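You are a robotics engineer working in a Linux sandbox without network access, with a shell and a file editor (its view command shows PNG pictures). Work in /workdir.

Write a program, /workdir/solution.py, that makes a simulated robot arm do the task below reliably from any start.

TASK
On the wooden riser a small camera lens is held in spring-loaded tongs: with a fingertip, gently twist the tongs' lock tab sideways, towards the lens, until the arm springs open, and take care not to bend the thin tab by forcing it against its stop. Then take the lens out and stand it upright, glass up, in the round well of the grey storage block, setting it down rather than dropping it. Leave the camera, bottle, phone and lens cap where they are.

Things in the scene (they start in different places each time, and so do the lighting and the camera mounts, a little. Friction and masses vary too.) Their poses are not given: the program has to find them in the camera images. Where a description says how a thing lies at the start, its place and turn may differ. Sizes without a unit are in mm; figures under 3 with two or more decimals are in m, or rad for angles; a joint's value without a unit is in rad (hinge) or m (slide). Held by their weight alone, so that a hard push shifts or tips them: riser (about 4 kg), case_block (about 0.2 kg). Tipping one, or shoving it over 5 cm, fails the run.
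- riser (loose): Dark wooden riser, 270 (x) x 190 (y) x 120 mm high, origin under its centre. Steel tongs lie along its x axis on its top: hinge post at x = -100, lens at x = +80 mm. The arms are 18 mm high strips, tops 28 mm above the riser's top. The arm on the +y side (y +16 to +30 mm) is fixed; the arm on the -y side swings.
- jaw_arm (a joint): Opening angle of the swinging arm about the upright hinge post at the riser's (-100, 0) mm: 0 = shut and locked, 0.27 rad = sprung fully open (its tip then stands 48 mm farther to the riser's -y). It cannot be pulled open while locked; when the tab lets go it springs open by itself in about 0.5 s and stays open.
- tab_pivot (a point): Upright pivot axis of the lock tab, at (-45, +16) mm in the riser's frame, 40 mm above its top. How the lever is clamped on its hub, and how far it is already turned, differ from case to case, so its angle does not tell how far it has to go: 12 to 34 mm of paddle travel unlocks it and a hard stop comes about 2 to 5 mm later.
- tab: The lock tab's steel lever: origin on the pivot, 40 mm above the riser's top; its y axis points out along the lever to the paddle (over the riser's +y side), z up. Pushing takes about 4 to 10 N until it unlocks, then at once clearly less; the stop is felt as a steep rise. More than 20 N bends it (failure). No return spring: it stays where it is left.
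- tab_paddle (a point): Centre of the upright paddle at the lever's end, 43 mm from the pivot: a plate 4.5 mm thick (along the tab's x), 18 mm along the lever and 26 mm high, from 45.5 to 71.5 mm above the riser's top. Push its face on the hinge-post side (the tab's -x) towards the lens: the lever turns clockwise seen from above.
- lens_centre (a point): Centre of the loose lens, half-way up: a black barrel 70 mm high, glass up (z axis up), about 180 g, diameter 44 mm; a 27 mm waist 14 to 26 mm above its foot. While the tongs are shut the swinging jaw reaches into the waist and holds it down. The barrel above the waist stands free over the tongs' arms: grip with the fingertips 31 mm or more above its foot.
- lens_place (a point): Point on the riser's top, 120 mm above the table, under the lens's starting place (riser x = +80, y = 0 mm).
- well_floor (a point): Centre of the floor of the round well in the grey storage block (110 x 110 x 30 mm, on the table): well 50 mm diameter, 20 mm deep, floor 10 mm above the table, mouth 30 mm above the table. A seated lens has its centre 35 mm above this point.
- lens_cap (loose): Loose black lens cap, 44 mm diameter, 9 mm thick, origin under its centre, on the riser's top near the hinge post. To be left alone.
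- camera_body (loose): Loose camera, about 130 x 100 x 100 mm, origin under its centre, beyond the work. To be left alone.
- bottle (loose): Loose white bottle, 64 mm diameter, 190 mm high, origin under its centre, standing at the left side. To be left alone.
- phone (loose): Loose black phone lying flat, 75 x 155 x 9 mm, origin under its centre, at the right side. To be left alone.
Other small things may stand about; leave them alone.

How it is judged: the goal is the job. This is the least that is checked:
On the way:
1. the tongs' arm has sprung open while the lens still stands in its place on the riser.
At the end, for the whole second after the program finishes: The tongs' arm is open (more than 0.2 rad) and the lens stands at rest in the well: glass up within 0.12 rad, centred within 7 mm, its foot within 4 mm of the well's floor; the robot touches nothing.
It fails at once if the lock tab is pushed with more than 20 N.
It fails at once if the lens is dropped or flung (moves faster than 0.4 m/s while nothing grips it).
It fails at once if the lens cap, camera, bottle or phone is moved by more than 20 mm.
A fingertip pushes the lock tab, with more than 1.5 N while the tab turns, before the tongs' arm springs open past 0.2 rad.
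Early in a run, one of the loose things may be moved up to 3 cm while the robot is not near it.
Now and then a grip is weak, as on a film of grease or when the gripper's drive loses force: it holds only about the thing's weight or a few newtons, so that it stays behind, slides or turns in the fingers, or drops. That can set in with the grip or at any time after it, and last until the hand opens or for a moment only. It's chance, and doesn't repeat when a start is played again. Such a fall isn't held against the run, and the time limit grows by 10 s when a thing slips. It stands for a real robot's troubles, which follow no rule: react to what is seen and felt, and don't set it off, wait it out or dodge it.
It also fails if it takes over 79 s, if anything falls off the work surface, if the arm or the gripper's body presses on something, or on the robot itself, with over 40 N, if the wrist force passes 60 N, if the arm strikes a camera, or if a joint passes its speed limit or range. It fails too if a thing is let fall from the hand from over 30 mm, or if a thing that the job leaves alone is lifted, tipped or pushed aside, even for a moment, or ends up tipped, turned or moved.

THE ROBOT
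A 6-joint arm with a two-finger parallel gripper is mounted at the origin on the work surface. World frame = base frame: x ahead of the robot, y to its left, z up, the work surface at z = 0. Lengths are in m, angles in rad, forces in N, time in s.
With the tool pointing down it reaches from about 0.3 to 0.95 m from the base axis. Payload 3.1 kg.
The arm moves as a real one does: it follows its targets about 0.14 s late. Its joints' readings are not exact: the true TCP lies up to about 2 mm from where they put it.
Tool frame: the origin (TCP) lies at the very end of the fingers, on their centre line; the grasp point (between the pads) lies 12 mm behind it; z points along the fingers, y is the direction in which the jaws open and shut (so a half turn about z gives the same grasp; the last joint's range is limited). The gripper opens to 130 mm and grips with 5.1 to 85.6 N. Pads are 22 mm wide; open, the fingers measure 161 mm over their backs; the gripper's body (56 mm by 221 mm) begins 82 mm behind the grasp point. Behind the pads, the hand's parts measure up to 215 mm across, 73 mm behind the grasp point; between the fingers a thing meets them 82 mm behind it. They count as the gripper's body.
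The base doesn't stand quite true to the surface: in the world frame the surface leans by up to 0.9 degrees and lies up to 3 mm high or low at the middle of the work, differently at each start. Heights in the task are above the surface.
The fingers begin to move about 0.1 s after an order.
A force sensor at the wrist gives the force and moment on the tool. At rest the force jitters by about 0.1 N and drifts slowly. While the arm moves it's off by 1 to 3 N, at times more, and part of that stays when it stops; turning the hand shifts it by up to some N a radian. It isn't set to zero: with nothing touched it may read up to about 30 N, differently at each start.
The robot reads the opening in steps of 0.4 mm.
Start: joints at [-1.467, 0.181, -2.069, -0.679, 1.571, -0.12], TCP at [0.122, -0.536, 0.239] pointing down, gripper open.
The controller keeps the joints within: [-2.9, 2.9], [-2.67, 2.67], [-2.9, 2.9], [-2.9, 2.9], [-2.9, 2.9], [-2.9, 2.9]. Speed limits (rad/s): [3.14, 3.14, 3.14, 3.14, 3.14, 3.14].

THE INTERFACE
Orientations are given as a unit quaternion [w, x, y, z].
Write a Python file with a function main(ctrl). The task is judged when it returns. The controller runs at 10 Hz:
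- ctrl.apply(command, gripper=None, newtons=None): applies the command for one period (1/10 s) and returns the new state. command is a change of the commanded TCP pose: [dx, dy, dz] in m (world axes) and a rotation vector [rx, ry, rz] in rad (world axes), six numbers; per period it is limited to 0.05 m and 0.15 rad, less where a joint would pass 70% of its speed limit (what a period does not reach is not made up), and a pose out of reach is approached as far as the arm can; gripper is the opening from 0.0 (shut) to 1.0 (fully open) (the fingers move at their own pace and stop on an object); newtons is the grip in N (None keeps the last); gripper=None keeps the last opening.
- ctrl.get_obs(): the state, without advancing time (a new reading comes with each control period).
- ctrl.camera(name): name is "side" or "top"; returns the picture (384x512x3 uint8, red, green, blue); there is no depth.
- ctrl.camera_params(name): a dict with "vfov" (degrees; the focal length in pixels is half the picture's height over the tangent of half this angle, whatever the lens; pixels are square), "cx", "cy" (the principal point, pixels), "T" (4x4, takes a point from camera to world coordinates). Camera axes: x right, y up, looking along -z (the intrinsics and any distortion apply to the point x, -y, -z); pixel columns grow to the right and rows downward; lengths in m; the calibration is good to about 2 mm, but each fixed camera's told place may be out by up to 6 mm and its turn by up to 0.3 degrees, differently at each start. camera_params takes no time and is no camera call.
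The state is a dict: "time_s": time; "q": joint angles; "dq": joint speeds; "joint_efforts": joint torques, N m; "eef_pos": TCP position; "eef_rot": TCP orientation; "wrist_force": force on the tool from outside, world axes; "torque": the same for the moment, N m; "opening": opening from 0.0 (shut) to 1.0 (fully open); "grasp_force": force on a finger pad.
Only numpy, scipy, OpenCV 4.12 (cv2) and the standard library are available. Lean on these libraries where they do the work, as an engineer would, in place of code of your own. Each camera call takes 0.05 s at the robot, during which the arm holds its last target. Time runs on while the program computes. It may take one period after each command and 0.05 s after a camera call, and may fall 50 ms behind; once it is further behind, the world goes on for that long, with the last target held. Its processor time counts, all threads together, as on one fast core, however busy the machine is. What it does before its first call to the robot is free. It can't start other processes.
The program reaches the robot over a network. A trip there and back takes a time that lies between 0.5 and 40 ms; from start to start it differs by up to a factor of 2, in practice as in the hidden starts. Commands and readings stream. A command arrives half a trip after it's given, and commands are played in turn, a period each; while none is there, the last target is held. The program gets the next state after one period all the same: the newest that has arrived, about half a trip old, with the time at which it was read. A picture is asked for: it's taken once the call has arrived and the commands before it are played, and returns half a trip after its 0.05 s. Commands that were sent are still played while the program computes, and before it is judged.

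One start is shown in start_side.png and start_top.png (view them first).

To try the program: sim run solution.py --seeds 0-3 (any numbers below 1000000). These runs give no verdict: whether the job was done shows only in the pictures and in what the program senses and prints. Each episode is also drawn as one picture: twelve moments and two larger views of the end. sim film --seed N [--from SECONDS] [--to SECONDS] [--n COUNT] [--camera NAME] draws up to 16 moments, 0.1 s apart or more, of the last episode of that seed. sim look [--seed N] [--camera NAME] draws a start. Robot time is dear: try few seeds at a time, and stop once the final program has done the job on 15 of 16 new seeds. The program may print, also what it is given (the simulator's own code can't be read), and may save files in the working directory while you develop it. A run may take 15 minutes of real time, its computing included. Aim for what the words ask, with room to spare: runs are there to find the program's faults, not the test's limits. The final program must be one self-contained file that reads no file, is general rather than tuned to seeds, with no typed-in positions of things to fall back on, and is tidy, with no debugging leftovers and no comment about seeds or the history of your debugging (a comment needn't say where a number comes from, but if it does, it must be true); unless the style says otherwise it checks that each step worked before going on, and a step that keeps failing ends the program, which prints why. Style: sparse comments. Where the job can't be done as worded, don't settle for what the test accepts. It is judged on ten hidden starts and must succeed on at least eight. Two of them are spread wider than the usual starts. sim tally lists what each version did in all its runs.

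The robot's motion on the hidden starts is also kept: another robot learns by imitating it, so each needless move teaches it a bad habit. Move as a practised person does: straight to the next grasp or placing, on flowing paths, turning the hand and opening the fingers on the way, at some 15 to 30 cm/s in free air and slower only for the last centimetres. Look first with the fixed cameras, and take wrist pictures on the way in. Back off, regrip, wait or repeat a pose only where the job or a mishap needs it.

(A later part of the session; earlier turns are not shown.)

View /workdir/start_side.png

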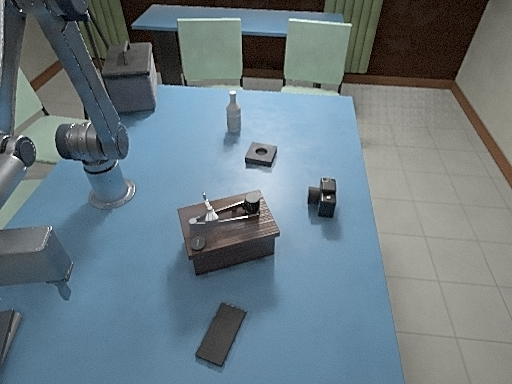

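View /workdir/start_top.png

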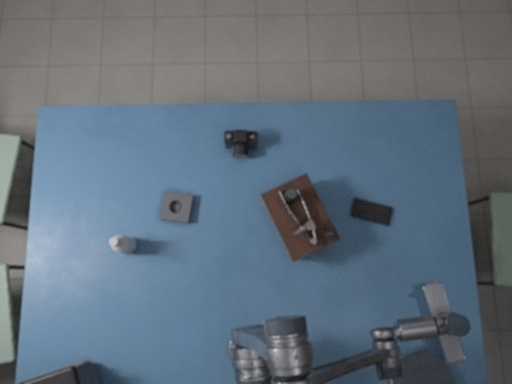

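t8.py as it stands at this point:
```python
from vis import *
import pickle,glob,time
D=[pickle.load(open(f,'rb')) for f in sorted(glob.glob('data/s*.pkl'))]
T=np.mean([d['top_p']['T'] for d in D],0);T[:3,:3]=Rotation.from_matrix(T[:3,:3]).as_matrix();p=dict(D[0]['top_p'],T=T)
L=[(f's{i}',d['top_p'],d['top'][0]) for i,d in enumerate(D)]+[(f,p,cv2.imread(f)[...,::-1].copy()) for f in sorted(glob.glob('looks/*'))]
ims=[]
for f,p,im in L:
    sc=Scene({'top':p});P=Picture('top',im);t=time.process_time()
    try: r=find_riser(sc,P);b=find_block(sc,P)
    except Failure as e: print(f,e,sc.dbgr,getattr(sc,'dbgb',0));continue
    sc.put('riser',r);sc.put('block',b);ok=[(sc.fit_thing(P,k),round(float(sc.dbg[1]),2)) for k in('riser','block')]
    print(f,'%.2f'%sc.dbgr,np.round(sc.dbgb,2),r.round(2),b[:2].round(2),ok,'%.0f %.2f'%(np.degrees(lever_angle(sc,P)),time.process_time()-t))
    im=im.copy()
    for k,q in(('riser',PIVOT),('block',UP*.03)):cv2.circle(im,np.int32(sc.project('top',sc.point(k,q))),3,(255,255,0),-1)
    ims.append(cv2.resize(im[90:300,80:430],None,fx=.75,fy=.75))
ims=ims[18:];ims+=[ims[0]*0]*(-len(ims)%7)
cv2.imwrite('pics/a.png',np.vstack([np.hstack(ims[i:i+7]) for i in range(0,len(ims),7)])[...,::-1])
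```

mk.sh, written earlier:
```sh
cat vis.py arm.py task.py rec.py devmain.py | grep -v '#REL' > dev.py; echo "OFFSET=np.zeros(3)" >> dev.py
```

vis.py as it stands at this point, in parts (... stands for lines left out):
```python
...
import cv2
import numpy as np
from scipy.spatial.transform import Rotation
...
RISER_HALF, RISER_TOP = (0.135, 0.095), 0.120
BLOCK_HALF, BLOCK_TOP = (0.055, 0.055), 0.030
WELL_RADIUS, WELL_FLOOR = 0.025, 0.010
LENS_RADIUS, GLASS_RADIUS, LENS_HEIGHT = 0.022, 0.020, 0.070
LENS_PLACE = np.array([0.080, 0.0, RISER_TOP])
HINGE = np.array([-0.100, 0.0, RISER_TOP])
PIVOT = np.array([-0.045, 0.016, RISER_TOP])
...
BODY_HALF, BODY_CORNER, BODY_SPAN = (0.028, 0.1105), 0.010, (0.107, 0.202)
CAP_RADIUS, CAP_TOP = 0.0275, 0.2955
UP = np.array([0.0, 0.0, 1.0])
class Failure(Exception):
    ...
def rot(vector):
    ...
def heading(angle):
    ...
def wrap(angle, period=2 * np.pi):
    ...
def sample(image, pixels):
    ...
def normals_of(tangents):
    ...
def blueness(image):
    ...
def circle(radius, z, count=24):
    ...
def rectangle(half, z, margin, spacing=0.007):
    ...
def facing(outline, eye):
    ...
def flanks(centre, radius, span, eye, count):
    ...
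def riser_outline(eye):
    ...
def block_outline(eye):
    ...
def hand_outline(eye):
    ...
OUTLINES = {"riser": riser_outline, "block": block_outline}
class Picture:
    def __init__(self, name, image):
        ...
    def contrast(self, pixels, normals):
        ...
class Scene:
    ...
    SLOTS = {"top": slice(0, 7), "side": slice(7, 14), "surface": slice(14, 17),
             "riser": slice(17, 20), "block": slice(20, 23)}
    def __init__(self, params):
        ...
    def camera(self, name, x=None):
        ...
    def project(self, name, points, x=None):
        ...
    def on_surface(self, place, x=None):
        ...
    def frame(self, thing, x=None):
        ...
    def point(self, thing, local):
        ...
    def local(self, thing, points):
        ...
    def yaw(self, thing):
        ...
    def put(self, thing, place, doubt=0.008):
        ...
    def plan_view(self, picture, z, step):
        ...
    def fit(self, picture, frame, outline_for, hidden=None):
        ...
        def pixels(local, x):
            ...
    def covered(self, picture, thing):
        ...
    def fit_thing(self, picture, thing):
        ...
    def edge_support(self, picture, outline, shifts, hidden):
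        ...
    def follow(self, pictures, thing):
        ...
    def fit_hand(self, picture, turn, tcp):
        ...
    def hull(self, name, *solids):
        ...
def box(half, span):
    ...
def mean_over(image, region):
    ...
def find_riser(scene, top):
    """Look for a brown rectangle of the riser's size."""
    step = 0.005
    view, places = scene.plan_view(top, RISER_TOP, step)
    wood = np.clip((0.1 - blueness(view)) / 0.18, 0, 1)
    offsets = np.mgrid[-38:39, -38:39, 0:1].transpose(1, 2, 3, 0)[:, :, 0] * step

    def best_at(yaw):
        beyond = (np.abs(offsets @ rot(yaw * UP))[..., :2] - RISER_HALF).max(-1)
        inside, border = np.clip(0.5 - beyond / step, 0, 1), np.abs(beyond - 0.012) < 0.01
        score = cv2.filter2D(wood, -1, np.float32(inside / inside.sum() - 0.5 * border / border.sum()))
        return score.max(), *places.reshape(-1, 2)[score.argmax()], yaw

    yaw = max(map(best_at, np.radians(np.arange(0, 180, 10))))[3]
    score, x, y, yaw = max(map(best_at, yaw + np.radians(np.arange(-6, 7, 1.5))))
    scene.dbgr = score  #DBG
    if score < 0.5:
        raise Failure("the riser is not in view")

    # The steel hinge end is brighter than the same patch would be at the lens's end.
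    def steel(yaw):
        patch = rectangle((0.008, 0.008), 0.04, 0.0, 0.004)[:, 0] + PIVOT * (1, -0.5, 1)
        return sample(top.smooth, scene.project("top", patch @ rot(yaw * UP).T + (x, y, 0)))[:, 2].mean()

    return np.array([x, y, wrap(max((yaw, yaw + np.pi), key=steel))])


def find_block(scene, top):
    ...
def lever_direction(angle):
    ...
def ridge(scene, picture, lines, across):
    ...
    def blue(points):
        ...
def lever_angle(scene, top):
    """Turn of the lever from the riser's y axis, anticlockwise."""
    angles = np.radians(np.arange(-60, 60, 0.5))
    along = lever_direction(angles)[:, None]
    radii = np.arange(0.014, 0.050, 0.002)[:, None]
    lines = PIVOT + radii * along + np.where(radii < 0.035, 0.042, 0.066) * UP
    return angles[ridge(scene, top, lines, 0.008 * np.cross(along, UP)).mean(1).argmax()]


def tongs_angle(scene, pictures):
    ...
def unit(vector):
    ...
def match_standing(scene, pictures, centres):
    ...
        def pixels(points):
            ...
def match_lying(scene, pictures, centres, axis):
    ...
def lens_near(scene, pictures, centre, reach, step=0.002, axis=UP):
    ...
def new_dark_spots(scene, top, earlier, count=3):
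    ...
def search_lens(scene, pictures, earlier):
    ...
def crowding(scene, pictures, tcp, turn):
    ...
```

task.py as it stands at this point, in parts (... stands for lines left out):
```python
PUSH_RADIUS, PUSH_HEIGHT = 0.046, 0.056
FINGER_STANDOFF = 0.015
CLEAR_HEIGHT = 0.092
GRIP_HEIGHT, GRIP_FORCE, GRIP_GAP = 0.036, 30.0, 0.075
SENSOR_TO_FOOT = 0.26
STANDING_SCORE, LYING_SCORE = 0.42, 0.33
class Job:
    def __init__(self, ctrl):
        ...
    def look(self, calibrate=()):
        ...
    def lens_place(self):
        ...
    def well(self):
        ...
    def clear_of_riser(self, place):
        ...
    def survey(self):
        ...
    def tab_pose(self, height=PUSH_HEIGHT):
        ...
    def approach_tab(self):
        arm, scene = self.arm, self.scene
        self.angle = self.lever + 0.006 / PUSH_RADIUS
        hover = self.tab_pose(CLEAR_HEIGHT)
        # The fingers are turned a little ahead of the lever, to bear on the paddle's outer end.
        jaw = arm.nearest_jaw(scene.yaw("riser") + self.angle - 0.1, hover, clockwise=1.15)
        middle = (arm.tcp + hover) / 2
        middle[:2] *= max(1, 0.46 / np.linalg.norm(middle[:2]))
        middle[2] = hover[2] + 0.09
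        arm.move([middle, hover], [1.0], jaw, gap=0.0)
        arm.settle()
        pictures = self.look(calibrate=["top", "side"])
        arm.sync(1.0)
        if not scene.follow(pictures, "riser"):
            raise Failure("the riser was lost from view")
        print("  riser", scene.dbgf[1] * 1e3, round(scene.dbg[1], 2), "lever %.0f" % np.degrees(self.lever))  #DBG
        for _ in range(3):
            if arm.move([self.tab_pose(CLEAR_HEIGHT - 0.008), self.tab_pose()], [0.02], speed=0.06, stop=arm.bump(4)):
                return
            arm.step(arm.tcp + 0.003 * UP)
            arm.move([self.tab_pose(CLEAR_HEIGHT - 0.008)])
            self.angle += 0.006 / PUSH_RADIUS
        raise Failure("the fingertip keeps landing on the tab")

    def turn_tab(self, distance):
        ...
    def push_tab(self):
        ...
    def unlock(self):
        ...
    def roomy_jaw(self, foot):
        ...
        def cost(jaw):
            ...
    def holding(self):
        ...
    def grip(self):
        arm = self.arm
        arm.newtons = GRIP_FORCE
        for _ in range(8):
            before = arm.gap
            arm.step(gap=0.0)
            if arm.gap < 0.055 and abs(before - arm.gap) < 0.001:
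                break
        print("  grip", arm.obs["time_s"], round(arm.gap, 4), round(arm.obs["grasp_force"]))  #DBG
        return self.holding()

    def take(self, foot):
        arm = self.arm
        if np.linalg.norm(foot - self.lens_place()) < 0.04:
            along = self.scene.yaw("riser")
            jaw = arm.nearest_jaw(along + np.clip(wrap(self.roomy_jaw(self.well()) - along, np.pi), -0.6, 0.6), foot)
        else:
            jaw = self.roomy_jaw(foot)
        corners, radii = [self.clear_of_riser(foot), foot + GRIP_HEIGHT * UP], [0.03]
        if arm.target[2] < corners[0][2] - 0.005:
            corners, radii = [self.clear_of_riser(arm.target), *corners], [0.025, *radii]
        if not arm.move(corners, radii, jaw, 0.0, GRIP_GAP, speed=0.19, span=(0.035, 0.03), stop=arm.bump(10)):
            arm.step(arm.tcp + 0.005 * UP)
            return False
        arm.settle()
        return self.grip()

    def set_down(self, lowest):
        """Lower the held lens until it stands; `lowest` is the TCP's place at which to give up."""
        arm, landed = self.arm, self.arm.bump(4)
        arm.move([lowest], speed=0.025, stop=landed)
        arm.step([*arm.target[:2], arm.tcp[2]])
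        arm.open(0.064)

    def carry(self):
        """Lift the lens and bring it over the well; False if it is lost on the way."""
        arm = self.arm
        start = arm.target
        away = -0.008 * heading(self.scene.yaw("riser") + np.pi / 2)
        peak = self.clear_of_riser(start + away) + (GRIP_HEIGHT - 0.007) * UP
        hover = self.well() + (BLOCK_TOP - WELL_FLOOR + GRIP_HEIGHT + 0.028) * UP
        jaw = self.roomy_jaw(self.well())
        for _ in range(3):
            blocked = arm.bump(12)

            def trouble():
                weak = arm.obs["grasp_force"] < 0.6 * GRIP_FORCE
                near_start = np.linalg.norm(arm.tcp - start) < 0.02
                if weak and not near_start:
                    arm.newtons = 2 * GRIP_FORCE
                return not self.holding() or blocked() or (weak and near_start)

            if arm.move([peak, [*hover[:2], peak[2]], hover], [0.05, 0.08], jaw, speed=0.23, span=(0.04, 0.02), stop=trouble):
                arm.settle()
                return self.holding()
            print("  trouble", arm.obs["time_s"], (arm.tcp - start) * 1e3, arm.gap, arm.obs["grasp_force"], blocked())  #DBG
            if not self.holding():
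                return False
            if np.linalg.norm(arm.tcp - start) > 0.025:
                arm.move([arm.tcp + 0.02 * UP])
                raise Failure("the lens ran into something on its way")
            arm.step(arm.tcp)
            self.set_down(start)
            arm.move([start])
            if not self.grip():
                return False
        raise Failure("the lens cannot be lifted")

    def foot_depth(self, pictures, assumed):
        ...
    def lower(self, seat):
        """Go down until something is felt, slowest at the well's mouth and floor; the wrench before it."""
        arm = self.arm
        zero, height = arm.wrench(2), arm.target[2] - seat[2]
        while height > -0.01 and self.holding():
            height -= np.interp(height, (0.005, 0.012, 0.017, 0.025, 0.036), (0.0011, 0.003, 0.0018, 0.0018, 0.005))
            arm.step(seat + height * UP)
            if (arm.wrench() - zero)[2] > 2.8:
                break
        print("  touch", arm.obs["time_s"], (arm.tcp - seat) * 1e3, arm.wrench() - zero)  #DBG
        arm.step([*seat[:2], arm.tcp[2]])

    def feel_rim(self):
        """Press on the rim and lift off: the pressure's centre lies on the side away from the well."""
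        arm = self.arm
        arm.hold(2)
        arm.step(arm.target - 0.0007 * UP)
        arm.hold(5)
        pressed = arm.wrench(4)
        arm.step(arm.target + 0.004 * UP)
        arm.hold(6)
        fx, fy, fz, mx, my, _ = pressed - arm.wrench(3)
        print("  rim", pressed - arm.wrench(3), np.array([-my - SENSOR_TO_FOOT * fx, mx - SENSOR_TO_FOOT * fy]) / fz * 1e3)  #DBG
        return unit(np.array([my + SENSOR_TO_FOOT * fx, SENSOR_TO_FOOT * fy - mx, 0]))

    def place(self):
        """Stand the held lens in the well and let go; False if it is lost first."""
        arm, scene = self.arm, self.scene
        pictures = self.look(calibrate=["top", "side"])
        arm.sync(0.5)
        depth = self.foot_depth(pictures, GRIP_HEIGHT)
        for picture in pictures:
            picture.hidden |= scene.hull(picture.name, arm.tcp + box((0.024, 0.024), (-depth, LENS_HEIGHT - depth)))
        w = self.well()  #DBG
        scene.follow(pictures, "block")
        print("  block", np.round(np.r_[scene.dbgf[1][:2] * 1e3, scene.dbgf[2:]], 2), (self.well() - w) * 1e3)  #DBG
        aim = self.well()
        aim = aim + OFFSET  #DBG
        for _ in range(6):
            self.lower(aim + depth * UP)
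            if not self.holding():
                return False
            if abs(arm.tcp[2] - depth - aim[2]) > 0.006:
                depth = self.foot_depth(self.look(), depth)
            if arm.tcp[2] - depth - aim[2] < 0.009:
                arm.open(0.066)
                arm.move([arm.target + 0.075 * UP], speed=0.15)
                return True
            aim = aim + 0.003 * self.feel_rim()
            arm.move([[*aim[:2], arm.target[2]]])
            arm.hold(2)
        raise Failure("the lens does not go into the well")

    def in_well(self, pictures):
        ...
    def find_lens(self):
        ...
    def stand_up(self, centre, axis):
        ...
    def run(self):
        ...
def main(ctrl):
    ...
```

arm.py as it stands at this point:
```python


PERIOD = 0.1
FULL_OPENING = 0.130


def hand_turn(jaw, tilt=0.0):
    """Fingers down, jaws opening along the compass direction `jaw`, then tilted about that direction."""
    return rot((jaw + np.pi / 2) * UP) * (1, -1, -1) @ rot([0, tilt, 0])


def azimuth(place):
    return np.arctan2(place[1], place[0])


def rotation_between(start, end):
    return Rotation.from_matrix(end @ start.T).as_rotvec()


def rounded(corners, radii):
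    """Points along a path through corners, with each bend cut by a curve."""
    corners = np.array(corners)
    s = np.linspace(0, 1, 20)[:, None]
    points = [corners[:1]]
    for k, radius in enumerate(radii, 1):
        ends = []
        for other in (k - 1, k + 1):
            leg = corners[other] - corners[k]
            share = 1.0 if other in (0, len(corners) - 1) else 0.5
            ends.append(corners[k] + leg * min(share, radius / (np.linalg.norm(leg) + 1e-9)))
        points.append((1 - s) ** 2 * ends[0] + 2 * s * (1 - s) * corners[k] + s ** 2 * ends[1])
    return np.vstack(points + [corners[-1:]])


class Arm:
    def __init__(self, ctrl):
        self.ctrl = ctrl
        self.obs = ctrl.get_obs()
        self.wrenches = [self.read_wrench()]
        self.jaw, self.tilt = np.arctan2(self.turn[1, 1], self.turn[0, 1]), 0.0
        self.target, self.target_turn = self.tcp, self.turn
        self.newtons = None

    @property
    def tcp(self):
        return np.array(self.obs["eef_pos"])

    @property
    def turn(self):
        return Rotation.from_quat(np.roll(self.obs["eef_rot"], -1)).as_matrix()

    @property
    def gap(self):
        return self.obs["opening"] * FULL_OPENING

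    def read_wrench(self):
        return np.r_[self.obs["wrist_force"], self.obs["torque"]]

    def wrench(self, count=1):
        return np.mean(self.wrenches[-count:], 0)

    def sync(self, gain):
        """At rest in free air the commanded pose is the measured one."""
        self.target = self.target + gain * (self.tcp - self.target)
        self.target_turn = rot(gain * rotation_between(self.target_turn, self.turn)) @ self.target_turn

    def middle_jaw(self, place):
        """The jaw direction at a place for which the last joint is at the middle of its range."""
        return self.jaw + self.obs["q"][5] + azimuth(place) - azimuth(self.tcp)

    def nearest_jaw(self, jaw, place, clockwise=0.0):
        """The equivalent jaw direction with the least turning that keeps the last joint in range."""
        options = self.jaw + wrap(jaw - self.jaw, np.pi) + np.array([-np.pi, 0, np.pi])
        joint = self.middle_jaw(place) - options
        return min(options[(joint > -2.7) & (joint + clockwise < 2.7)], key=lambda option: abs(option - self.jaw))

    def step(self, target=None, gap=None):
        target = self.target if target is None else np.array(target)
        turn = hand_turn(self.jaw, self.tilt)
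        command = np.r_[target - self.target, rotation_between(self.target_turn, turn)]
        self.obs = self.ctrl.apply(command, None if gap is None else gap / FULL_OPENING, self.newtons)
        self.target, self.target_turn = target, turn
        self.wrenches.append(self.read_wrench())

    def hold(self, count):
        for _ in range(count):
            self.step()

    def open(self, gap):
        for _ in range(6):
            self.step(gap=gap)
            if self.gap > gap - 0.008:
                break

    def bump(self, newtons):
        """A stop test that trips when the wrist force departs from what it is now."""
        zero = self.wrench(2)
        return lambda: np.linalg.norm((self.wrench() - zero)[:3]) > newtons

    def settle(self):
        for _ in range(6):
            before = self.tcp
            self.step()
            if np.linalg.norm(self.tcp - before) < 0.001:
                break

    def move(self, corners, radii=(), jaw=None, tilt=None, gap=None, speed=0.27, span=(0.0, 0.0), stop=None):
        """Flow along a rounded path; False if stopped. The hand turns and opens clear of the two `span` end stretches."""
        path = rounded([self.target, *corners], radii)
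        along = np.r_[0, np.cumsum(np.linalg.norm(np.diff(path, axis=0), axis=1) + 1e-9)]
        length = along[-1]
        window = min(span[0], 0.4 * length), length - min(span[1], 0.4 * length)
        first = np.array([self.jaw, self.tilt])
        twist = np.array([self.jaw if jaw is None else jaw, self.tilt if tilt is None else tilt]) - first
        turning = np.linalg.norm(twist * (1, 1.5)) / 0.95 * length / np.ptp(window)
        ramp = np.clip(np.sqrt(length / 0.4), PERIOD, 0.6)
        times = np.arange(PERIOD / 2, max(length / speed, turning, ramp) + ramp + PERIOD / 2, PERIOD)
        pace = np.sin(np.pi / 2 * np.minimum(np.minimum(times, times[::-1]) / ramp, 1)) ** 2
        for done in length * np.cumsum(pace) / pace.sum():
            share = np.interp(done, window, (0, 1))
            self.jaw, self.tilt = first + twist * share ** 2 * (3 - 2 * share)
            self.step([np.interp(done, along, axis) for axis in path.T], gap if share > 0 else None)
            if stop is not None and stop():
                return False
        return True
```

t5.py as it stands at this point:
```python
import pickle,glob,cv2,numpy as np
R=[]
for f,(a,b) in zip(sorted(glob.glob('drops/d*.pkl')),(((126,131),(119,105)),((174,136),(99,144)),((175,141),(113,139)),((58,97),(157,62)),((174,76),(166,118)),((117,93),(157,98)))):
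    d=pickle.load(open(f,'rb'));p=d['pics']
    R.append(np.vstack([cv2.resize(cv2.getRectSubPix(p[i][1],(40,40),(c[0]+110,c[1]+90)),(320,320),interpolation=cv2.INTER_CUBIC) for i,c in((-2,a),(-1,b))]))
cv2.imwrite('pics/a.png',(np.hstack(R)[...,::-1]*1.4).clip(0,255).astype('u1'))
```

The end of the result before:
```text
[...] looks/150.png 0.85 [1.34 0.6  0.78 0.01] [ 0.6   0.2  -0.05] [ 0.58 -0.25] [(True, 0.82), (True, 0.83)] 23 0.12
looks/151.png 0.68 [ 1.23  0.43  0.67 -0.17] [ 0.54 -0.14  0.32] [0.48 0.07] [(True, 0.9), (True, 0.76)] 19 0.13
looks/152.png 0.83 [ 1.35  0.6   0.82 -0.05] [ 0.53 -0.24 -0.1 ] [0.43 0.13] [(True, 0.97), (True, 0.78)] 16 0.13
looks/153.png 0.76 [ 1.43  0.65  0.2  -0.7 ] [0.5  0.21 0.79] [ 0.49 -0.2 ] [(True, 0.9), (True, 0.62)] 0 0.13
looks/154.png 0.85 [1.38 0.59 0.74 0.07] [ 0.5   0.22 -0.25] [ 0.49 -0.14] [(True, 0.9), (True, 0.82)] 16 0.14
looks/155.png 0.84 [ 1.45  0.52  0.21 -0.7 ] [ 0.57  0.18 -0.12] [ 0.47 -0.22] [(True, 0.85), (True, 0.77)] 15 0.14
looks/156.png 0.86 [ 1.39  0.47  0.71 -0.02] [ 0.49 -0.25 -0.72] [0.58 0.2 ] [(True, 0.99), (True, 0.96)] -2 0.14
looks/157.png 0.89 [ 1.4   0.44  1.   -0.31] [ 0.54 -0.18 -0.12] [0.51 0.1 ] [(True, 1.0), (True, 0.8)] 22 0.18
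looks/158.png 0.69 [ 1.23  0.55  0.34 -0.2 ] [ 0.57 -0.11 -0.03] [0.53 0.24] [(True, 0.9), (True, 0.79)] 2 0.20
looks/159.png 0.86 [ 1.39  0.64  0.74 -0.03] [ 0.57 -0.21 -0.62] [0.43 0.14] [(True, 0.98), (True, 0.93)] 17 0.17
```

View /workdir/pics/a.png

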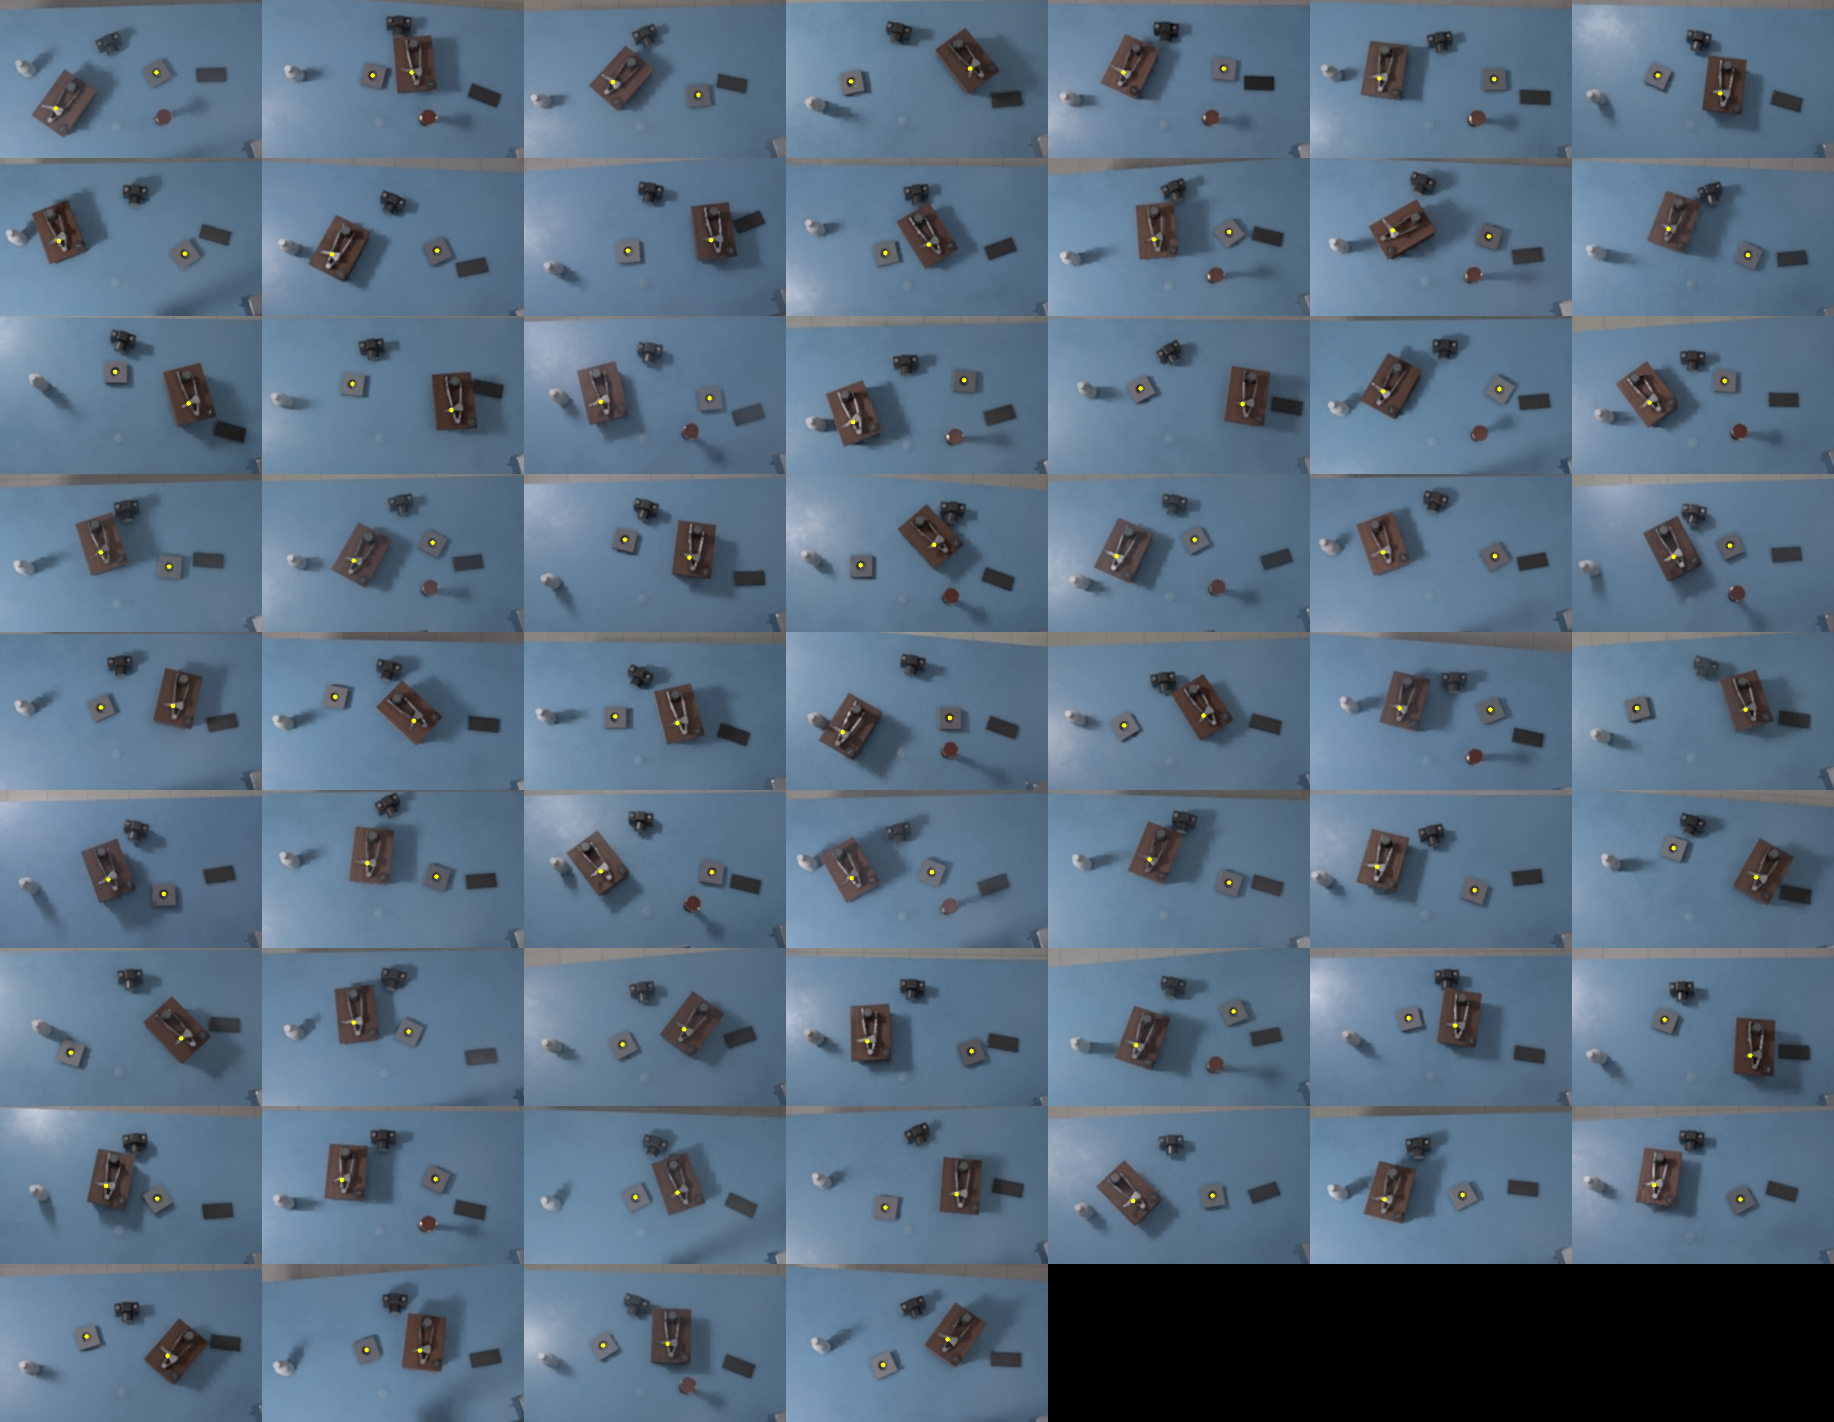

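```bash
cd /workdir; python3 - <<'E'
import re
s=open('vis.py').read()
s=s.replace("- 0.5 * border / border.sum()","- 0.8 * border / border.sum()").replace("if score < 0.5:","if score < 0.42:")
s=re.sub(r'(?m)^(\s+(self|scene)\.dbg\w* = .*?)(  #DBG)?$',r'\1  #DBG',s)
open('vis.py','w').write(s)
s=open('task.py').read()
s=s.replace("self.lever + 0.006 / PUSH_RADIUS","self.lever + 0.007 / PUSH_RADIUS")
s=s.replace("""        arm, landed = self.arm, self.arm.bump(4)
        arm.move([lowest], speed=0.025, stop=landed)
        arm.step([*arm.target[:2], arm.tcp[2]])
        arm.open(0.064)""","""        arm = self.arm
        arm.move([lowest], speed=0.015, stop=arm.bump(4))
        arm.relieve()
        arm.open(0.064)""")
s=s.replace("        arm.step([*seat[:2], arm.tcp[2]])\n","        arm.relieve()\n").replace("; the wrench before it","")
s=s.replace("arm.step(arm.target - 0.0007 * UP)","arm.step(arm.target - 0.0011 * UP)")
s=s.replace("""        for _ in range(6):
            self.lower(""","""        for _ in range(6):
            if np.linalg.norm((aim - arm.target)[:2]) > 0.0025:
                arm.move([[*aim[:2], arm.target[2]]])
                arm.settle()
            self.lower(""").replace("""            arm.move([[*aim[:2], arm.target[2]]])
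            arm.hold(2)
""","")
s=s.replace("arm.step(arm.tcp)\n            self.set_down(start)","arm.step(arm.tcp)\n            arm.settle()\n            self.set_down(start)")
open('task.py','w').write(s)
s=open('arm.py').read()
s=s.replace("    def open(self",'''    def relieve(self):
        """Give up the part of a descent that would only press."""
        self.step([*self.target[:2], self.tcp[2] + 0.0005])

    def open(self''')
open('arm.py','w').write(s)
E
OMP_NUM_THREADS=1 python3 t8.py | awk '{print $2}' | sort | head -3
cat > slidmain.py <<'E'
_take=Job.take
Job.take=lambda self,foot:_take(self,foot+.016*UP)
E
sh mk.sh; cat dev.py slidmain.py > slid.py; for s in 101 142 112 131 103 129; do sim run dev.py --seeds $s | grep -v -e drawn -e '1 run'; done; for s in 114 122; do sim run slid.py --seeds $s| grep -v -e drawn -e '1 run'; done
```

```text
0.65
0.65
0.67
seed 101: ran (18.65 s, 0.14 s of it while the program computed)
  peaks (forces smoothed over 0.04 s; joint_speed as a share of its limit): {'wrist_N': 11.29, 'joint_speed': 0.25}
  printed:
      riser [0. 0. 0.] 0.9 lever -7
     -6:0.0 -4:0.0 -3:0.0 -1:0.0 0:0.0 2:0.0 4:0.0 5:1.7 6:1.9 7:2.6 8:2.4 9:2.2 10:2.0 12:1.8 13:1.6 14:1.5 15:0.8 15:0.0
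      open [  0.26  -1.62 124.56] 7.7417
      block True [-27.     3.     0.43   0.22 123.  ]
      grip 10.1917 0.0426 30
      depth 0.037 0.58
      block [ 3.    0.    0.4   0.39 47.  ] [0. 0. 0.]
      touch 15.5667 [ 0.48  0.32 -1.34] [-2.13 -0.08  7.36 -0.01  0.55 -0.  ]
      in well 0.64 [ 2. -4. 35.]
    Done: the lens stands in the well.
    /workdir/data/r_0.1917_-0.0221.pkl
seed 142: ran (18.69 s, 0.12 s of it while the program computed)
  peaks (forces smoothed over 0.04 s; joint_speed as a share of its limit): {'wrist_N': 10.9, 'joint_speed': 0.28}
  printed:
      riser [0. 0. 0.] 0.87 lever 2
     -6:0.0 -4:0.0 -2:0.0 -1:0.0 0:0.0 2:0.0 4:0.6 5:0.4 6:2.0 7:1.7 8:1.8 9:2.1 10:1.9 11:1.8 12:1.8 13:1.7 14:1.6 16:1.5 17:1.1 18:0.0
      open [  0.27   1.93 121.44] 7.05
      block True [-24.     6.     0.39   0.2  100.  ]
      grip 9.5 0.0422 30
      depth 0.031000000000000003 0.56
      block [-3.    3.    0.44  0.43 99.  ] [-0.61  0.44  0.88]
      touch 15.6417 [ 0.7  -0.19  0.42] [-1.4  -1.08  7.93 -0.24  0.47 -0.  ]
      in well 0.54 [ 0.  6. 35.]
    Done: the lens stands in the well.
    /workdir/data/r_0.2533_-0.0458.pkl
seed 112: ran (22.79 s, 0.09 s of it while the program computed)
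  peaks (forces smoothed over 0.04 s; joint_speed as a share of its limit): {'wrist_N': 7.7, 'joint_speed': 0.52}
  printed:
      riser [0. 0. 0.] 0.91 lever 15
     -6:0.0 -4:0.0 -3:0.0 -1:0.0 0:0.0 2:0.0 3:0.0 5:0.0 6:0.0 8:0.0 9:0.8 11:1.6 12:2.7 13:2.7 14:2.6 15:2.5 16:2.4 17:2.3 18:2.2 19:2.1 20:2.0 22:2.4 23:3.0 24:3.1 25:3.0 26:2.9 27:2.8 28:2.6 29:2.4 30:2.3 31:1.9 33:0.0
      open [ 0.26  7.54 56.73] 11.2667
      block True [  6.    15.     0.47   0.3  184.  ]
      grip 14.0667 0.0422 30
      depth 0.04 0.69
      block [ 0.    0.    0.48  0.48 72.  ] [-0.04 -0.15 -0.09]
      touch 19.725 [-0.36  1.18 -2.06] [-1.36  1.6   4.55  0.27  0.44 -0.  ]
      in well 0.56 [ 0. -4. 35.]
    Done: the lens stands in the well.
    /workdir/data/r_0.1895_-0.0279.pkl
seed 131: ran (21.04 s, 0.1 s of it while the program computed)
  peaks (forces smoothed over 0.04 s; joint_speed as a share of its limit): {'wrist_N': 6.93, 'joint_speed': 0.49}
  printed:
      riser [0. 3. 0.] 0.88 lever 0
     -6:0.0 -4:0.0 -2:0.0 -1:0.0 0:0.0 2:0.0 4:0.0 5:0.0 7:0.0 8:0.0 10:2.0 11:2.1 12:1.9 13:2.3 14:2.9 15:2.9 16:2.9 17:2.7 18:2.6 19:2.5 20:2.3 22:2.3 23:2.0 24:0.0
      open [ 0.25  2.26 93.98] 9.7583
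      block True [ -6.    21.     0.49   0.23 184.  ]
      grip 12.1583 0.0422 30
      depth 0.005 0.0
      block [ 0.    0.    0.44  0.44 82.  ] [-0.16 -0.01  0.14]
      touch 17.9917 [-0.03  0.03 -0.68] [-0.72  0.01  3.31  0.12  0.24  0.01]
      in well 0.59 [ 2.  0. 35.]
    Done: the lens stands in the well.
    /workdir/data/r_0.2132_-0.0470.pkl
seed 103: ran (21.84 s, 0.1 s of it while the program computed)
  peaks (forces smoothed over 0.04 s; joint_speed as a share of its limit): {'wrist_N': 10.03, 'joint_speed': 0.23}
  printed:
      riser [0. 0. 0.] 0.87 lever 34
     -5:0.0 -4:0.0 -2:0.0 -1:0.0 1:0.0 2:0.0 4:0.1 5:1.7 6:2.4 7:2.2 8:2.0 9:1.7 11:1.7 12:2.3 13:2.5 14:2.4 15:2.2 16:2.0 17:2.0 18:1.8 19:1.7 20:1.6 22:1.8 23:2.4 24:2.5 25:2.3 26:2.0 27:1.9 28:1.7 29:1.6 30:1.5 31:1.4 32:0.0
      open [  0.26   5.53 104.59] 9.9917
      block True [-15.    -9.     0.45   0.17 104.  ]
      grip 12.4917 0.0422 30
      depth 0.030000000000000002 0.69
      block [  0.     0.     0.52   0.52 104.  ] [-0.09 -0.25  0.1 ]
      touch 18.7583 [0.49 0.34 4.89] [-1.65 -0.68  6.98 -0.22  0.42 -0.  ]
      in well 0.62 [ 0.  6. 35.]
    Done: the lens stands in the well.
    /workdir/data/r_0.2102_-0.0356.pkl
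seed 129: ran (19.96 s, 0.07 s of it while the program computed)
  peaks (forces smoothed over 0.04 s; joint_speed as a share of its limit): {'wrist_N': 9.17, 'joint_speed': 0.24}
  printed:
      riser [0. 0. 0.] 0.85 lever 20
     -6:0.0 -4:0.0 -3:0.0 -1:0.0 0:0.0 2:0.0 3:0.5 5:0.6 6:1.8 7:2.4 8:2.2 9:2.0 10:1.8 11:1.6 12:1.4 13:1.4 14:1.8 16:2.3 17:2.2 18:2.0 19:2.0 20:2.1 21:2.0 22:1.9 23:1.9 24:0.8 25:0.0
      open [  0.26  -0.82 148.93] 8.9083
      block True [-21.     9.     0.51   0.29 166.  ]
      grip 11.4083 0.0422 30
      depth 0.031000000000000003 0.6
      block [ 0.    0.    0.43  0.43 96.  ] [ 0.08 -0.01  0.06]
      touch 16.875 [ 0.51  0.36 -0.1 ] [-1.77 -1.19  8.02 -0.27  0.45 -0.01]
      in well 0.52 [ 2.  6. 35.]
    Done: the lens stands in the well.
    /workdir/data/r_0.2163_-0.0347.pkl
seed 114: ran (19.62 s, 0.21 s of it while the program computed)
  peaks (forces smoothed over 0.04 s; joint_speed as a share of its limit): {'wrist_N': 6.8, 'joint_speed': 0.19}
  printed:
      riser [0. 0. 0.] 0.93 lever 13
     -6:0.0 -4:0.0 -3:0.0 -1:0.0 0:0.0 2:1.1 3:2.3 4:2.3 5:2.4 6:2.2 7:1.8 9:1.7 10:2.1 11:2.7 12:2.8 13:2.6 14:2.5 15:2.3 16:2.1 17:2.0 18:1.8 20:1.7 21:2.0 22:2.7 23:2.6 24:2.4 25:2.3 26:2.2 27:2.0 28:1.8 29:1.8 31:1.5 32:0.0 32:0.0
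      open [ 0.25  1.98 60.62] 9.4667
      block True [  3.   -30.     0.51   0.24 184.  ]
      grip 11.8417 0.0422 30
      depth 0.048 0.69
      block [ 0.    0.    0.44  0.44 83.  ] [-0.16 -0.07  0.02]
      touch 16.575 [0.46 0.03 3.64] [-1.81  0.57  5.25  0.03  0.33  0.01]
      in well 0.65 [ 2.  4. 35.]
    Done: the lens stands in the well.
    /workdir/data/r_0.2250_-0.0106.pkl
seed 122: ran (34.67 s, 0.26 s of it while the program computed)
  peaks (forces smoothed over 0.04 s; joint_speed as a share of its limit): {'wrist_N': 15.04, 'joint_speed': 0.21}
  printed:
      riser [0. 0. 0.] 0.97 lever 16
     -6:0.0 -4:0.0 -3:0.0 -1:0.0 0:0.0 2:0.0 3:0.0 5:0.8 6:2.0 7:1.9 8:2.0 9:1.8 10:2.0 12:2.1 13:2.1 14:2.1 15:2.6 16:3.1 17:2.9 18:2.8 19:2.7 20:2.6 21:2.5 23:2.3 24:2.1 25:2.0 26:2.4 27:2.9 28:2.9 29:2.9 30:2.7 31:2.6 32:2.5 34:2.3 35:2.1 36:1.8 37:0.0
      open [ 0.25  3.19 39.76] 11.925
      block True [  3.    21.     0.45   0.25 184.  ]
      grip 14.3 0.0422 30
      depth 0.005 0.0
      block [ 0.   -3.    0.48  0.48 76.  ] [-0.07 -0.26  0.01]
      touch 18.5583 [ 0.55  0.66 16.21] [-2.56  0.61  9.45  0.33  0.62  0.02]
      depth 0.005 0.0
      rim [ 1.81 -0.96  6.44 -0.15 -0.36 -0.01] [-17.09  15.31]
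      touch 21.1167 [ 0.96  0.5  16.21] [-3.34  0.73 10.83  0.39  0.76  0.01]
      depth 0.005 0.0
      rim [ 1.32 -0.5   4.6  -0.13 -0.29 -0.  ] [-12.25   0.64]
      touch 23.675 [ 0.93  0.31 16.22] [-2.64  1.45 10.21  0.39  0.72 -0.  ]
      depth 0.005 0.0
      rim [ 1.11 -0.82  4.61 -0.18 -0.28  0.  ] [-1.58  7.61]
      touch 26.325 [ 1.35  1.24 16.22] [-2.18  1.56 10.02  0.48  0.65  0.01]
      depth 0.005 0.0
      rim [ 1.23 -0.23  5.06 -0.08 -0.3  -0.  ] [-4.79 -3.62]
      touch 28.9833 [ 0.82 -0.05 16.26] [-2.56  0.27 10.    0.35  0.66  0.02]
      depth 0.005 0.0
      rim [ 1.34 -0.88  5.15 -0.24 -0.24 -0.01] [-20.36  -2.1 ]
      touch 31.5417 [ 0.93  0.45 16.23] [-2.8   0.72 10.19  0.38  0.7  -0.  ]
      depth 0.005 0.0
      rim [ 0.83 -0.65  5.19 -0.12 -0.3  -0.  ] [16.75  9.29]
    Stopped: the lens does not go into the well
    /workdir/data/r_0.2020_-0.0149.pkl
```

```bash
cd /workdir; cat > rp.py <<'E'
import pickle,glob,time
exec(open('vis.py').read()+open('arm.py').read()+''.join(l for l in open('task.py') if '#DBG' not in l))
np.set_printoptions(precision=2,suppress=True,linewidth=200)
class C:
    def __init__(s,d):s.d=d;s.i=0
    def camera_params(s,n):return s.d['params'][n]
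    def camera(s,n):s.i+=1;assert s.d['pics'][s.i-1][0]==n;return s.d['pics'][s.i-1][1]
    def get_obs(s):return s.d['pics'][max(s.i-1,0)][2]
def load(f):
    d=pickle.load(open(f,'rb'));c=C(d);j=Job(c)
    def lk(k):
        j.scene.x,j.scene.cov,j.scene.middle=[a.copy() for a in d['notes'][k]];c.i=k-2;return j.look()
    return d,j,lk,sorted(d['notes'])
E
cat > t9.py <<'E'
from rp import *
A=[];B=[]
for f in('0.2020_-0.0149','0.2132_-0.0470','0.1895_-0.0279','0.2250_-0.0106','0.2102_-0.0356'):
    d,j,lk,K=load(f'data/r_{f}.pkl');sc=j.scene
    P0=lk(K[0]);lk(K[1]);th=lever_angle(sc,P0[0])
    u,v=np.meshgrid(np.arange(-.09,0,.00025),np.arange(.08,-.01,-.00025));G=np.stack([u,v,u*0+.16],-1);col=[]
    for p in P0:
        im=(sample(p.smooth,sc.project(p.name,sc.point('riser',G)))*(1.8 if p.name=='top' else 1)).clip(0,255).astype('u1')
        eye=sc.local('riser',sc.camera(p.name)[1])
        for r,z in((0,.04),(.034,.04),(.034,.0715),(.052,.0715),(.052,.0455)):
            q=PIVOT+r*lever_direction(th)+z*UP;q=eye+(q-eye)*(.16-eye[2])/(q[2]-eye[2]);cv2.circle(im,(int((q[0]+.09)*4000),int((.08-q[1])*4000)),3,(255,0,0) if z>.05 else (0,255,0),-1)
        col.append(im)
    k=[k for k in K if d['pics'][k-1][2]['grasp_force']>20][0];P=lk(k);u=sc.project('side',j.arm.tcp).round()
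    im=P[1].smooth.copy();im[...,0]+=P[1].hidden*.2
    col.append(cv2.resize(cv2.getRectSubPix(im,(60,60),tuple(u)),(360,360),interpolation=cv2.INTER_NEAREST).clip(0,255).astype('u1'))
    A.append(np.vstack([c[:360,:360] for c in col]));print(np.degrees(th),sc.x[14:17]*1e3)
cv2.imwrite('pics/a.png',np.hstack(A)[...,::-1])
E
python3 t9.py
```

View /workdir/pics/a.png

```text
17.0 [ 0.08  2.21 -4.07]
-0.5 [ 1.14 -5.48 -5.2 ]
14.500000000000002 [ -1.87   2.41 -11.66]
13.0 [-0.5   7.51 -7.51]
35.0 [-3.9  -0.65  2.03]
```

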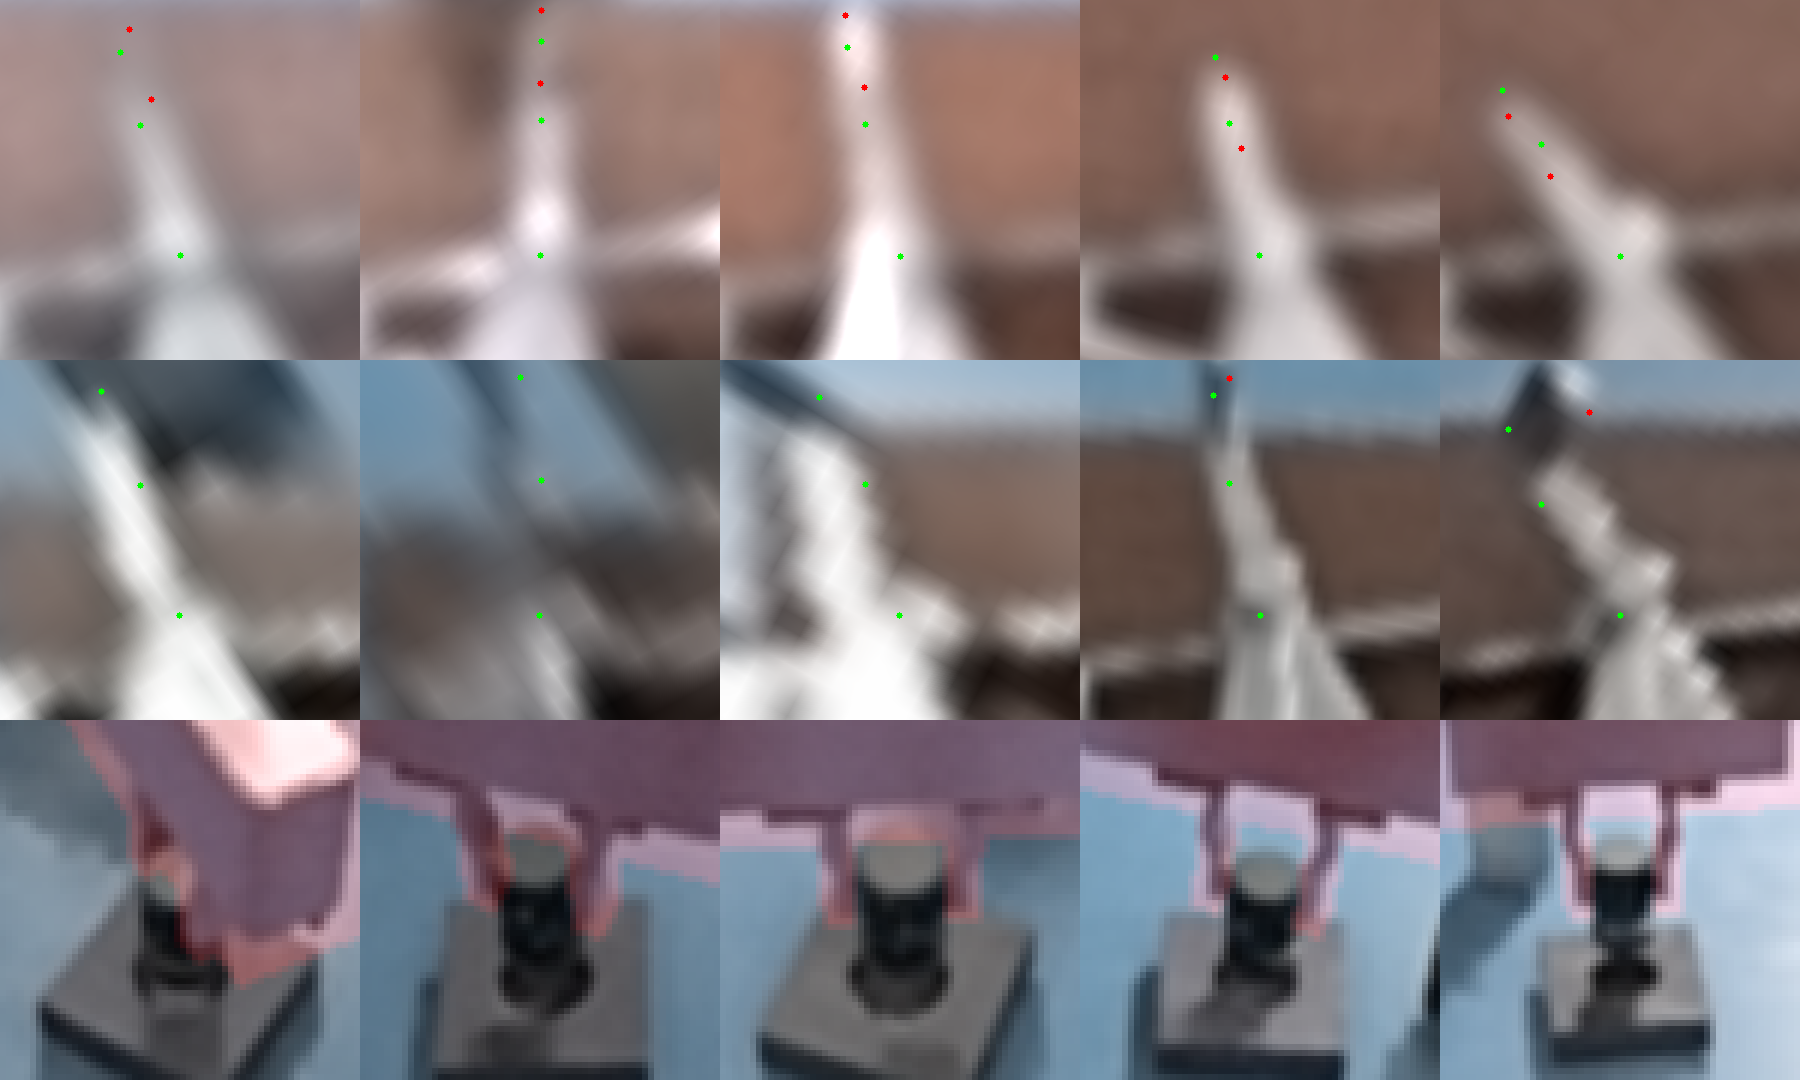

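```bash
cd /workdir; sed -i 's/np.where(radii < 0.035, 0.042, 0.066)/np.where(radii < 0.035, 0.048, 0.066)/' vis.py; cat > t10.py <<'E'
from rp import *
for f in sorted(glob.glob('data/r_*.pkl')):
    try:d,j,lk,K=load(f);P0=lk(K[0]);lk(K[2])
    except Exception as e: continue
    sc=j.scene;th=lever_angle(sc,P0[0])
    L=[o for c,g,o in d['log']];i=next(i for i,o in enumerate(L) if o['grasp_force']>1.2 and o['time_s']>3)
    p=sc.local('riser',L[i]['eef_pos'])-PIVOT
    R=Rotation.from_quat(L[i]['eef_rot'],scalar_first=True).as_matrix()
    cmd=sum(c[:3] for c,g,o in d['log'][:i+1]);c0=sum(c[:3] for c,g,o in d['log'][:i-14])
    print(f[7:],sc.x[17:20],'th %.0f'%np.degrees(th),'gap %.1f r %.1f z %.1f'%(-p@heading(th)*1e3,p@lever_direction(th)*1e3,p[2]*1e3),'jaw %.0f'%np.degrees(wrap(azimuth(R[:,1])-sc.yaw('riser')-th)),'t',L[i]['time_s'],(cmd+[.122,-.5363,.2385]-L[i]['eef_pos'])*1e3, (L[i+2]['wrist_force']-L[i-3]['wrist_force']),'hub',(L[i+2]['torque']-L[i-3]['torque'])[2].round(3))
E
python3 t10.py
```

```text
0.1895_-0.0279.pkl [ 0.55  0.15 -0.99] th 14 gap 10.9 r 50.2 z 55.7 jaw -16 t 7.1417 [ 2.55 -3.69  0.35] [-1.22  5.38 -0.92] hub 0.021
0.1917_-0.0221.pkl [ 0.59 -0.12  0.15] th -7 gap 13.6 r 47.4 z 55.0 jaw 172 t 5.5167 [3.79 0.45 1.01] [-4.58  1.12  3.33] hub 0.174
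0.1982_-0.0244.pkl [ 0.48  0.11 -0.52] th 10 gap 9.5 r 51.2 z 55.5 jaw -16 t 6.4417 [ 2.98 -3.16  0.52] [-2.    6.69 -2.79] hub 0.075
0.2003_-0.0465.pkl [ 0.52 -0.16 -0.14] th 6 gap 16.3 r 46.1 z 55.0 jaw 175 t 4.875 [3.8  0.27 1.02] [-5.13  1.77  2.34] hub -0.074
0.2020_-0.0149.pkl [ 0.51  0.13 -0.52] th 18 gap 12.5 r 49.9 z 55.1 jaw -13 t 6.4167 [ 4.06 -1.61  0.91] [-5.02 -1.74  1.03] hub -0.0
0.2039_-0.0058.pkl [ 0.46 -0.3  -0.29] th 21 gap 14.7 r 47.4 z 54.4 jaw 172 t 4.4167 [4.24 0.12 1.4 ] [-5.66  1.22  1.36] hub 0.028
0.2042_-0.0410.pkl [ 0.5   0.13 -0.81] th 8 gap 14.1 r 46.9 z 55.5 jaw -8 t 6.1333 [ 3.22 -1.97  0.43] [-2.83  3.22  0.94] hub -0.029
0.2102_-0.0356.pkl [ 0.6  -0.28  0.63] th 34 gap 16.2 r 47.4 z 54.3 jaw 171 t 4.9167 [2.21 5.87 1.63] [-0.01 -5.79 -1.4 ] hub 0.031
0.2132_-0.0470.pkl [ 0.41  0.29 -0.42] th -1 gap 10.3 r 48.6 z 55.6 jaw -14 t 7.0417 [ 3.67 -2.18  0.36] [-0.75  3.75 -1.29] hub 0.086
0.2163_-0.0347.pkl [ 0.54 -0.09  0.84] th 20 gap 14.0 r 47.0 z 54.5 jaw 169 t 5.175 [1.37 4.86 1.39] [-0.26 -4.82 -2.81] hub 0.028
0.2163_-0.0368.pkl [ 0.63 -0.13  0.15] th 2 gap 16.5 r 46.9 z 54.6 jaw 175 t 5.1917 [3.98 1.02 1.37] [-4.9   0.2   1.34] hub -0.019
0.2164_-0.0298.pkl [ 0.6  -0.11  0.23] th 2 gap 12.9 r 47.5 z 54.9 jaw 171 t 5.35 [3.26 0.89 1.06] [-3.78  0.82  1.41] hub 0.044
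0.2182_0.0083.pkl [ 0.55 -0.19  0.36] th 10 gap 13.5 r 48.2 z 54.6 jaw 172 t 4.95 [3.46 1.16 1.34] [-2.62  0.57  1.17] hub -0.031
0.2202_-0.0458.pkl [ 0.51 -0.14 -0.44] th 13 gap 11.9 r 47.1 z 55.1 jaw 169 t 5.25 [ 3.54 -0.43  0.9 ] [-3.48  1.28  1.53] hub -0.025
0.2250_-0.0106.pkl [ 0.52 -0.3   0.27] th 13 gap 15.0 r 47.2 z 54.9 jaw 173 t 4.6 [2.92 1.37 0.84] [-4.23 -0.76  2.56] hub 0.042
0.2294_-0.0162.pkl [ 0.47 -0.27 -0.22] th 6 gap 15.5 r 47.3 z 54.5 jaw 173 t 4.4667 [ 3.49 -0.57  1.32] [-4.57  1.81  0.64] hub -0.01
0.2337_-0.0336.pkl [ 0.54  0.12 -0.13] th 8 gap 12.8 r 46.9 z 55.2 jaw -10 t 5.9167 [3.08 0.51 0.85] [-5.26 -0.62  1.39] hub 0.118
0.2533_-0.0458.pkl [ 0.51 -0.25  0.74] th 2 gap 14.5 r 46.5 z 55.2 jaw 169 t 4.7417 [2.99 4.26 0.64] [-0.52 -4.31 -0.77] hub 0.083
0.2561_-0.0446.pkl [ 0.49  0.09 -0.81] th 12 gap 12.4 r 47.6 z 55.5 jaw -11 t 6.1833 [ 3.47 -2.2   0.49] [-3.13  1.99  1.22] hub -0.166
0.2564_0.0030.pkl [ 0.55  0.17 -0.75] th 23 gap 10.6 r 50.1 z 55.3 jaw -15 t 6.7667 [ 3.11 -2.29  0.68] [-3.16  3.99 -0.52] hub 0.07
```

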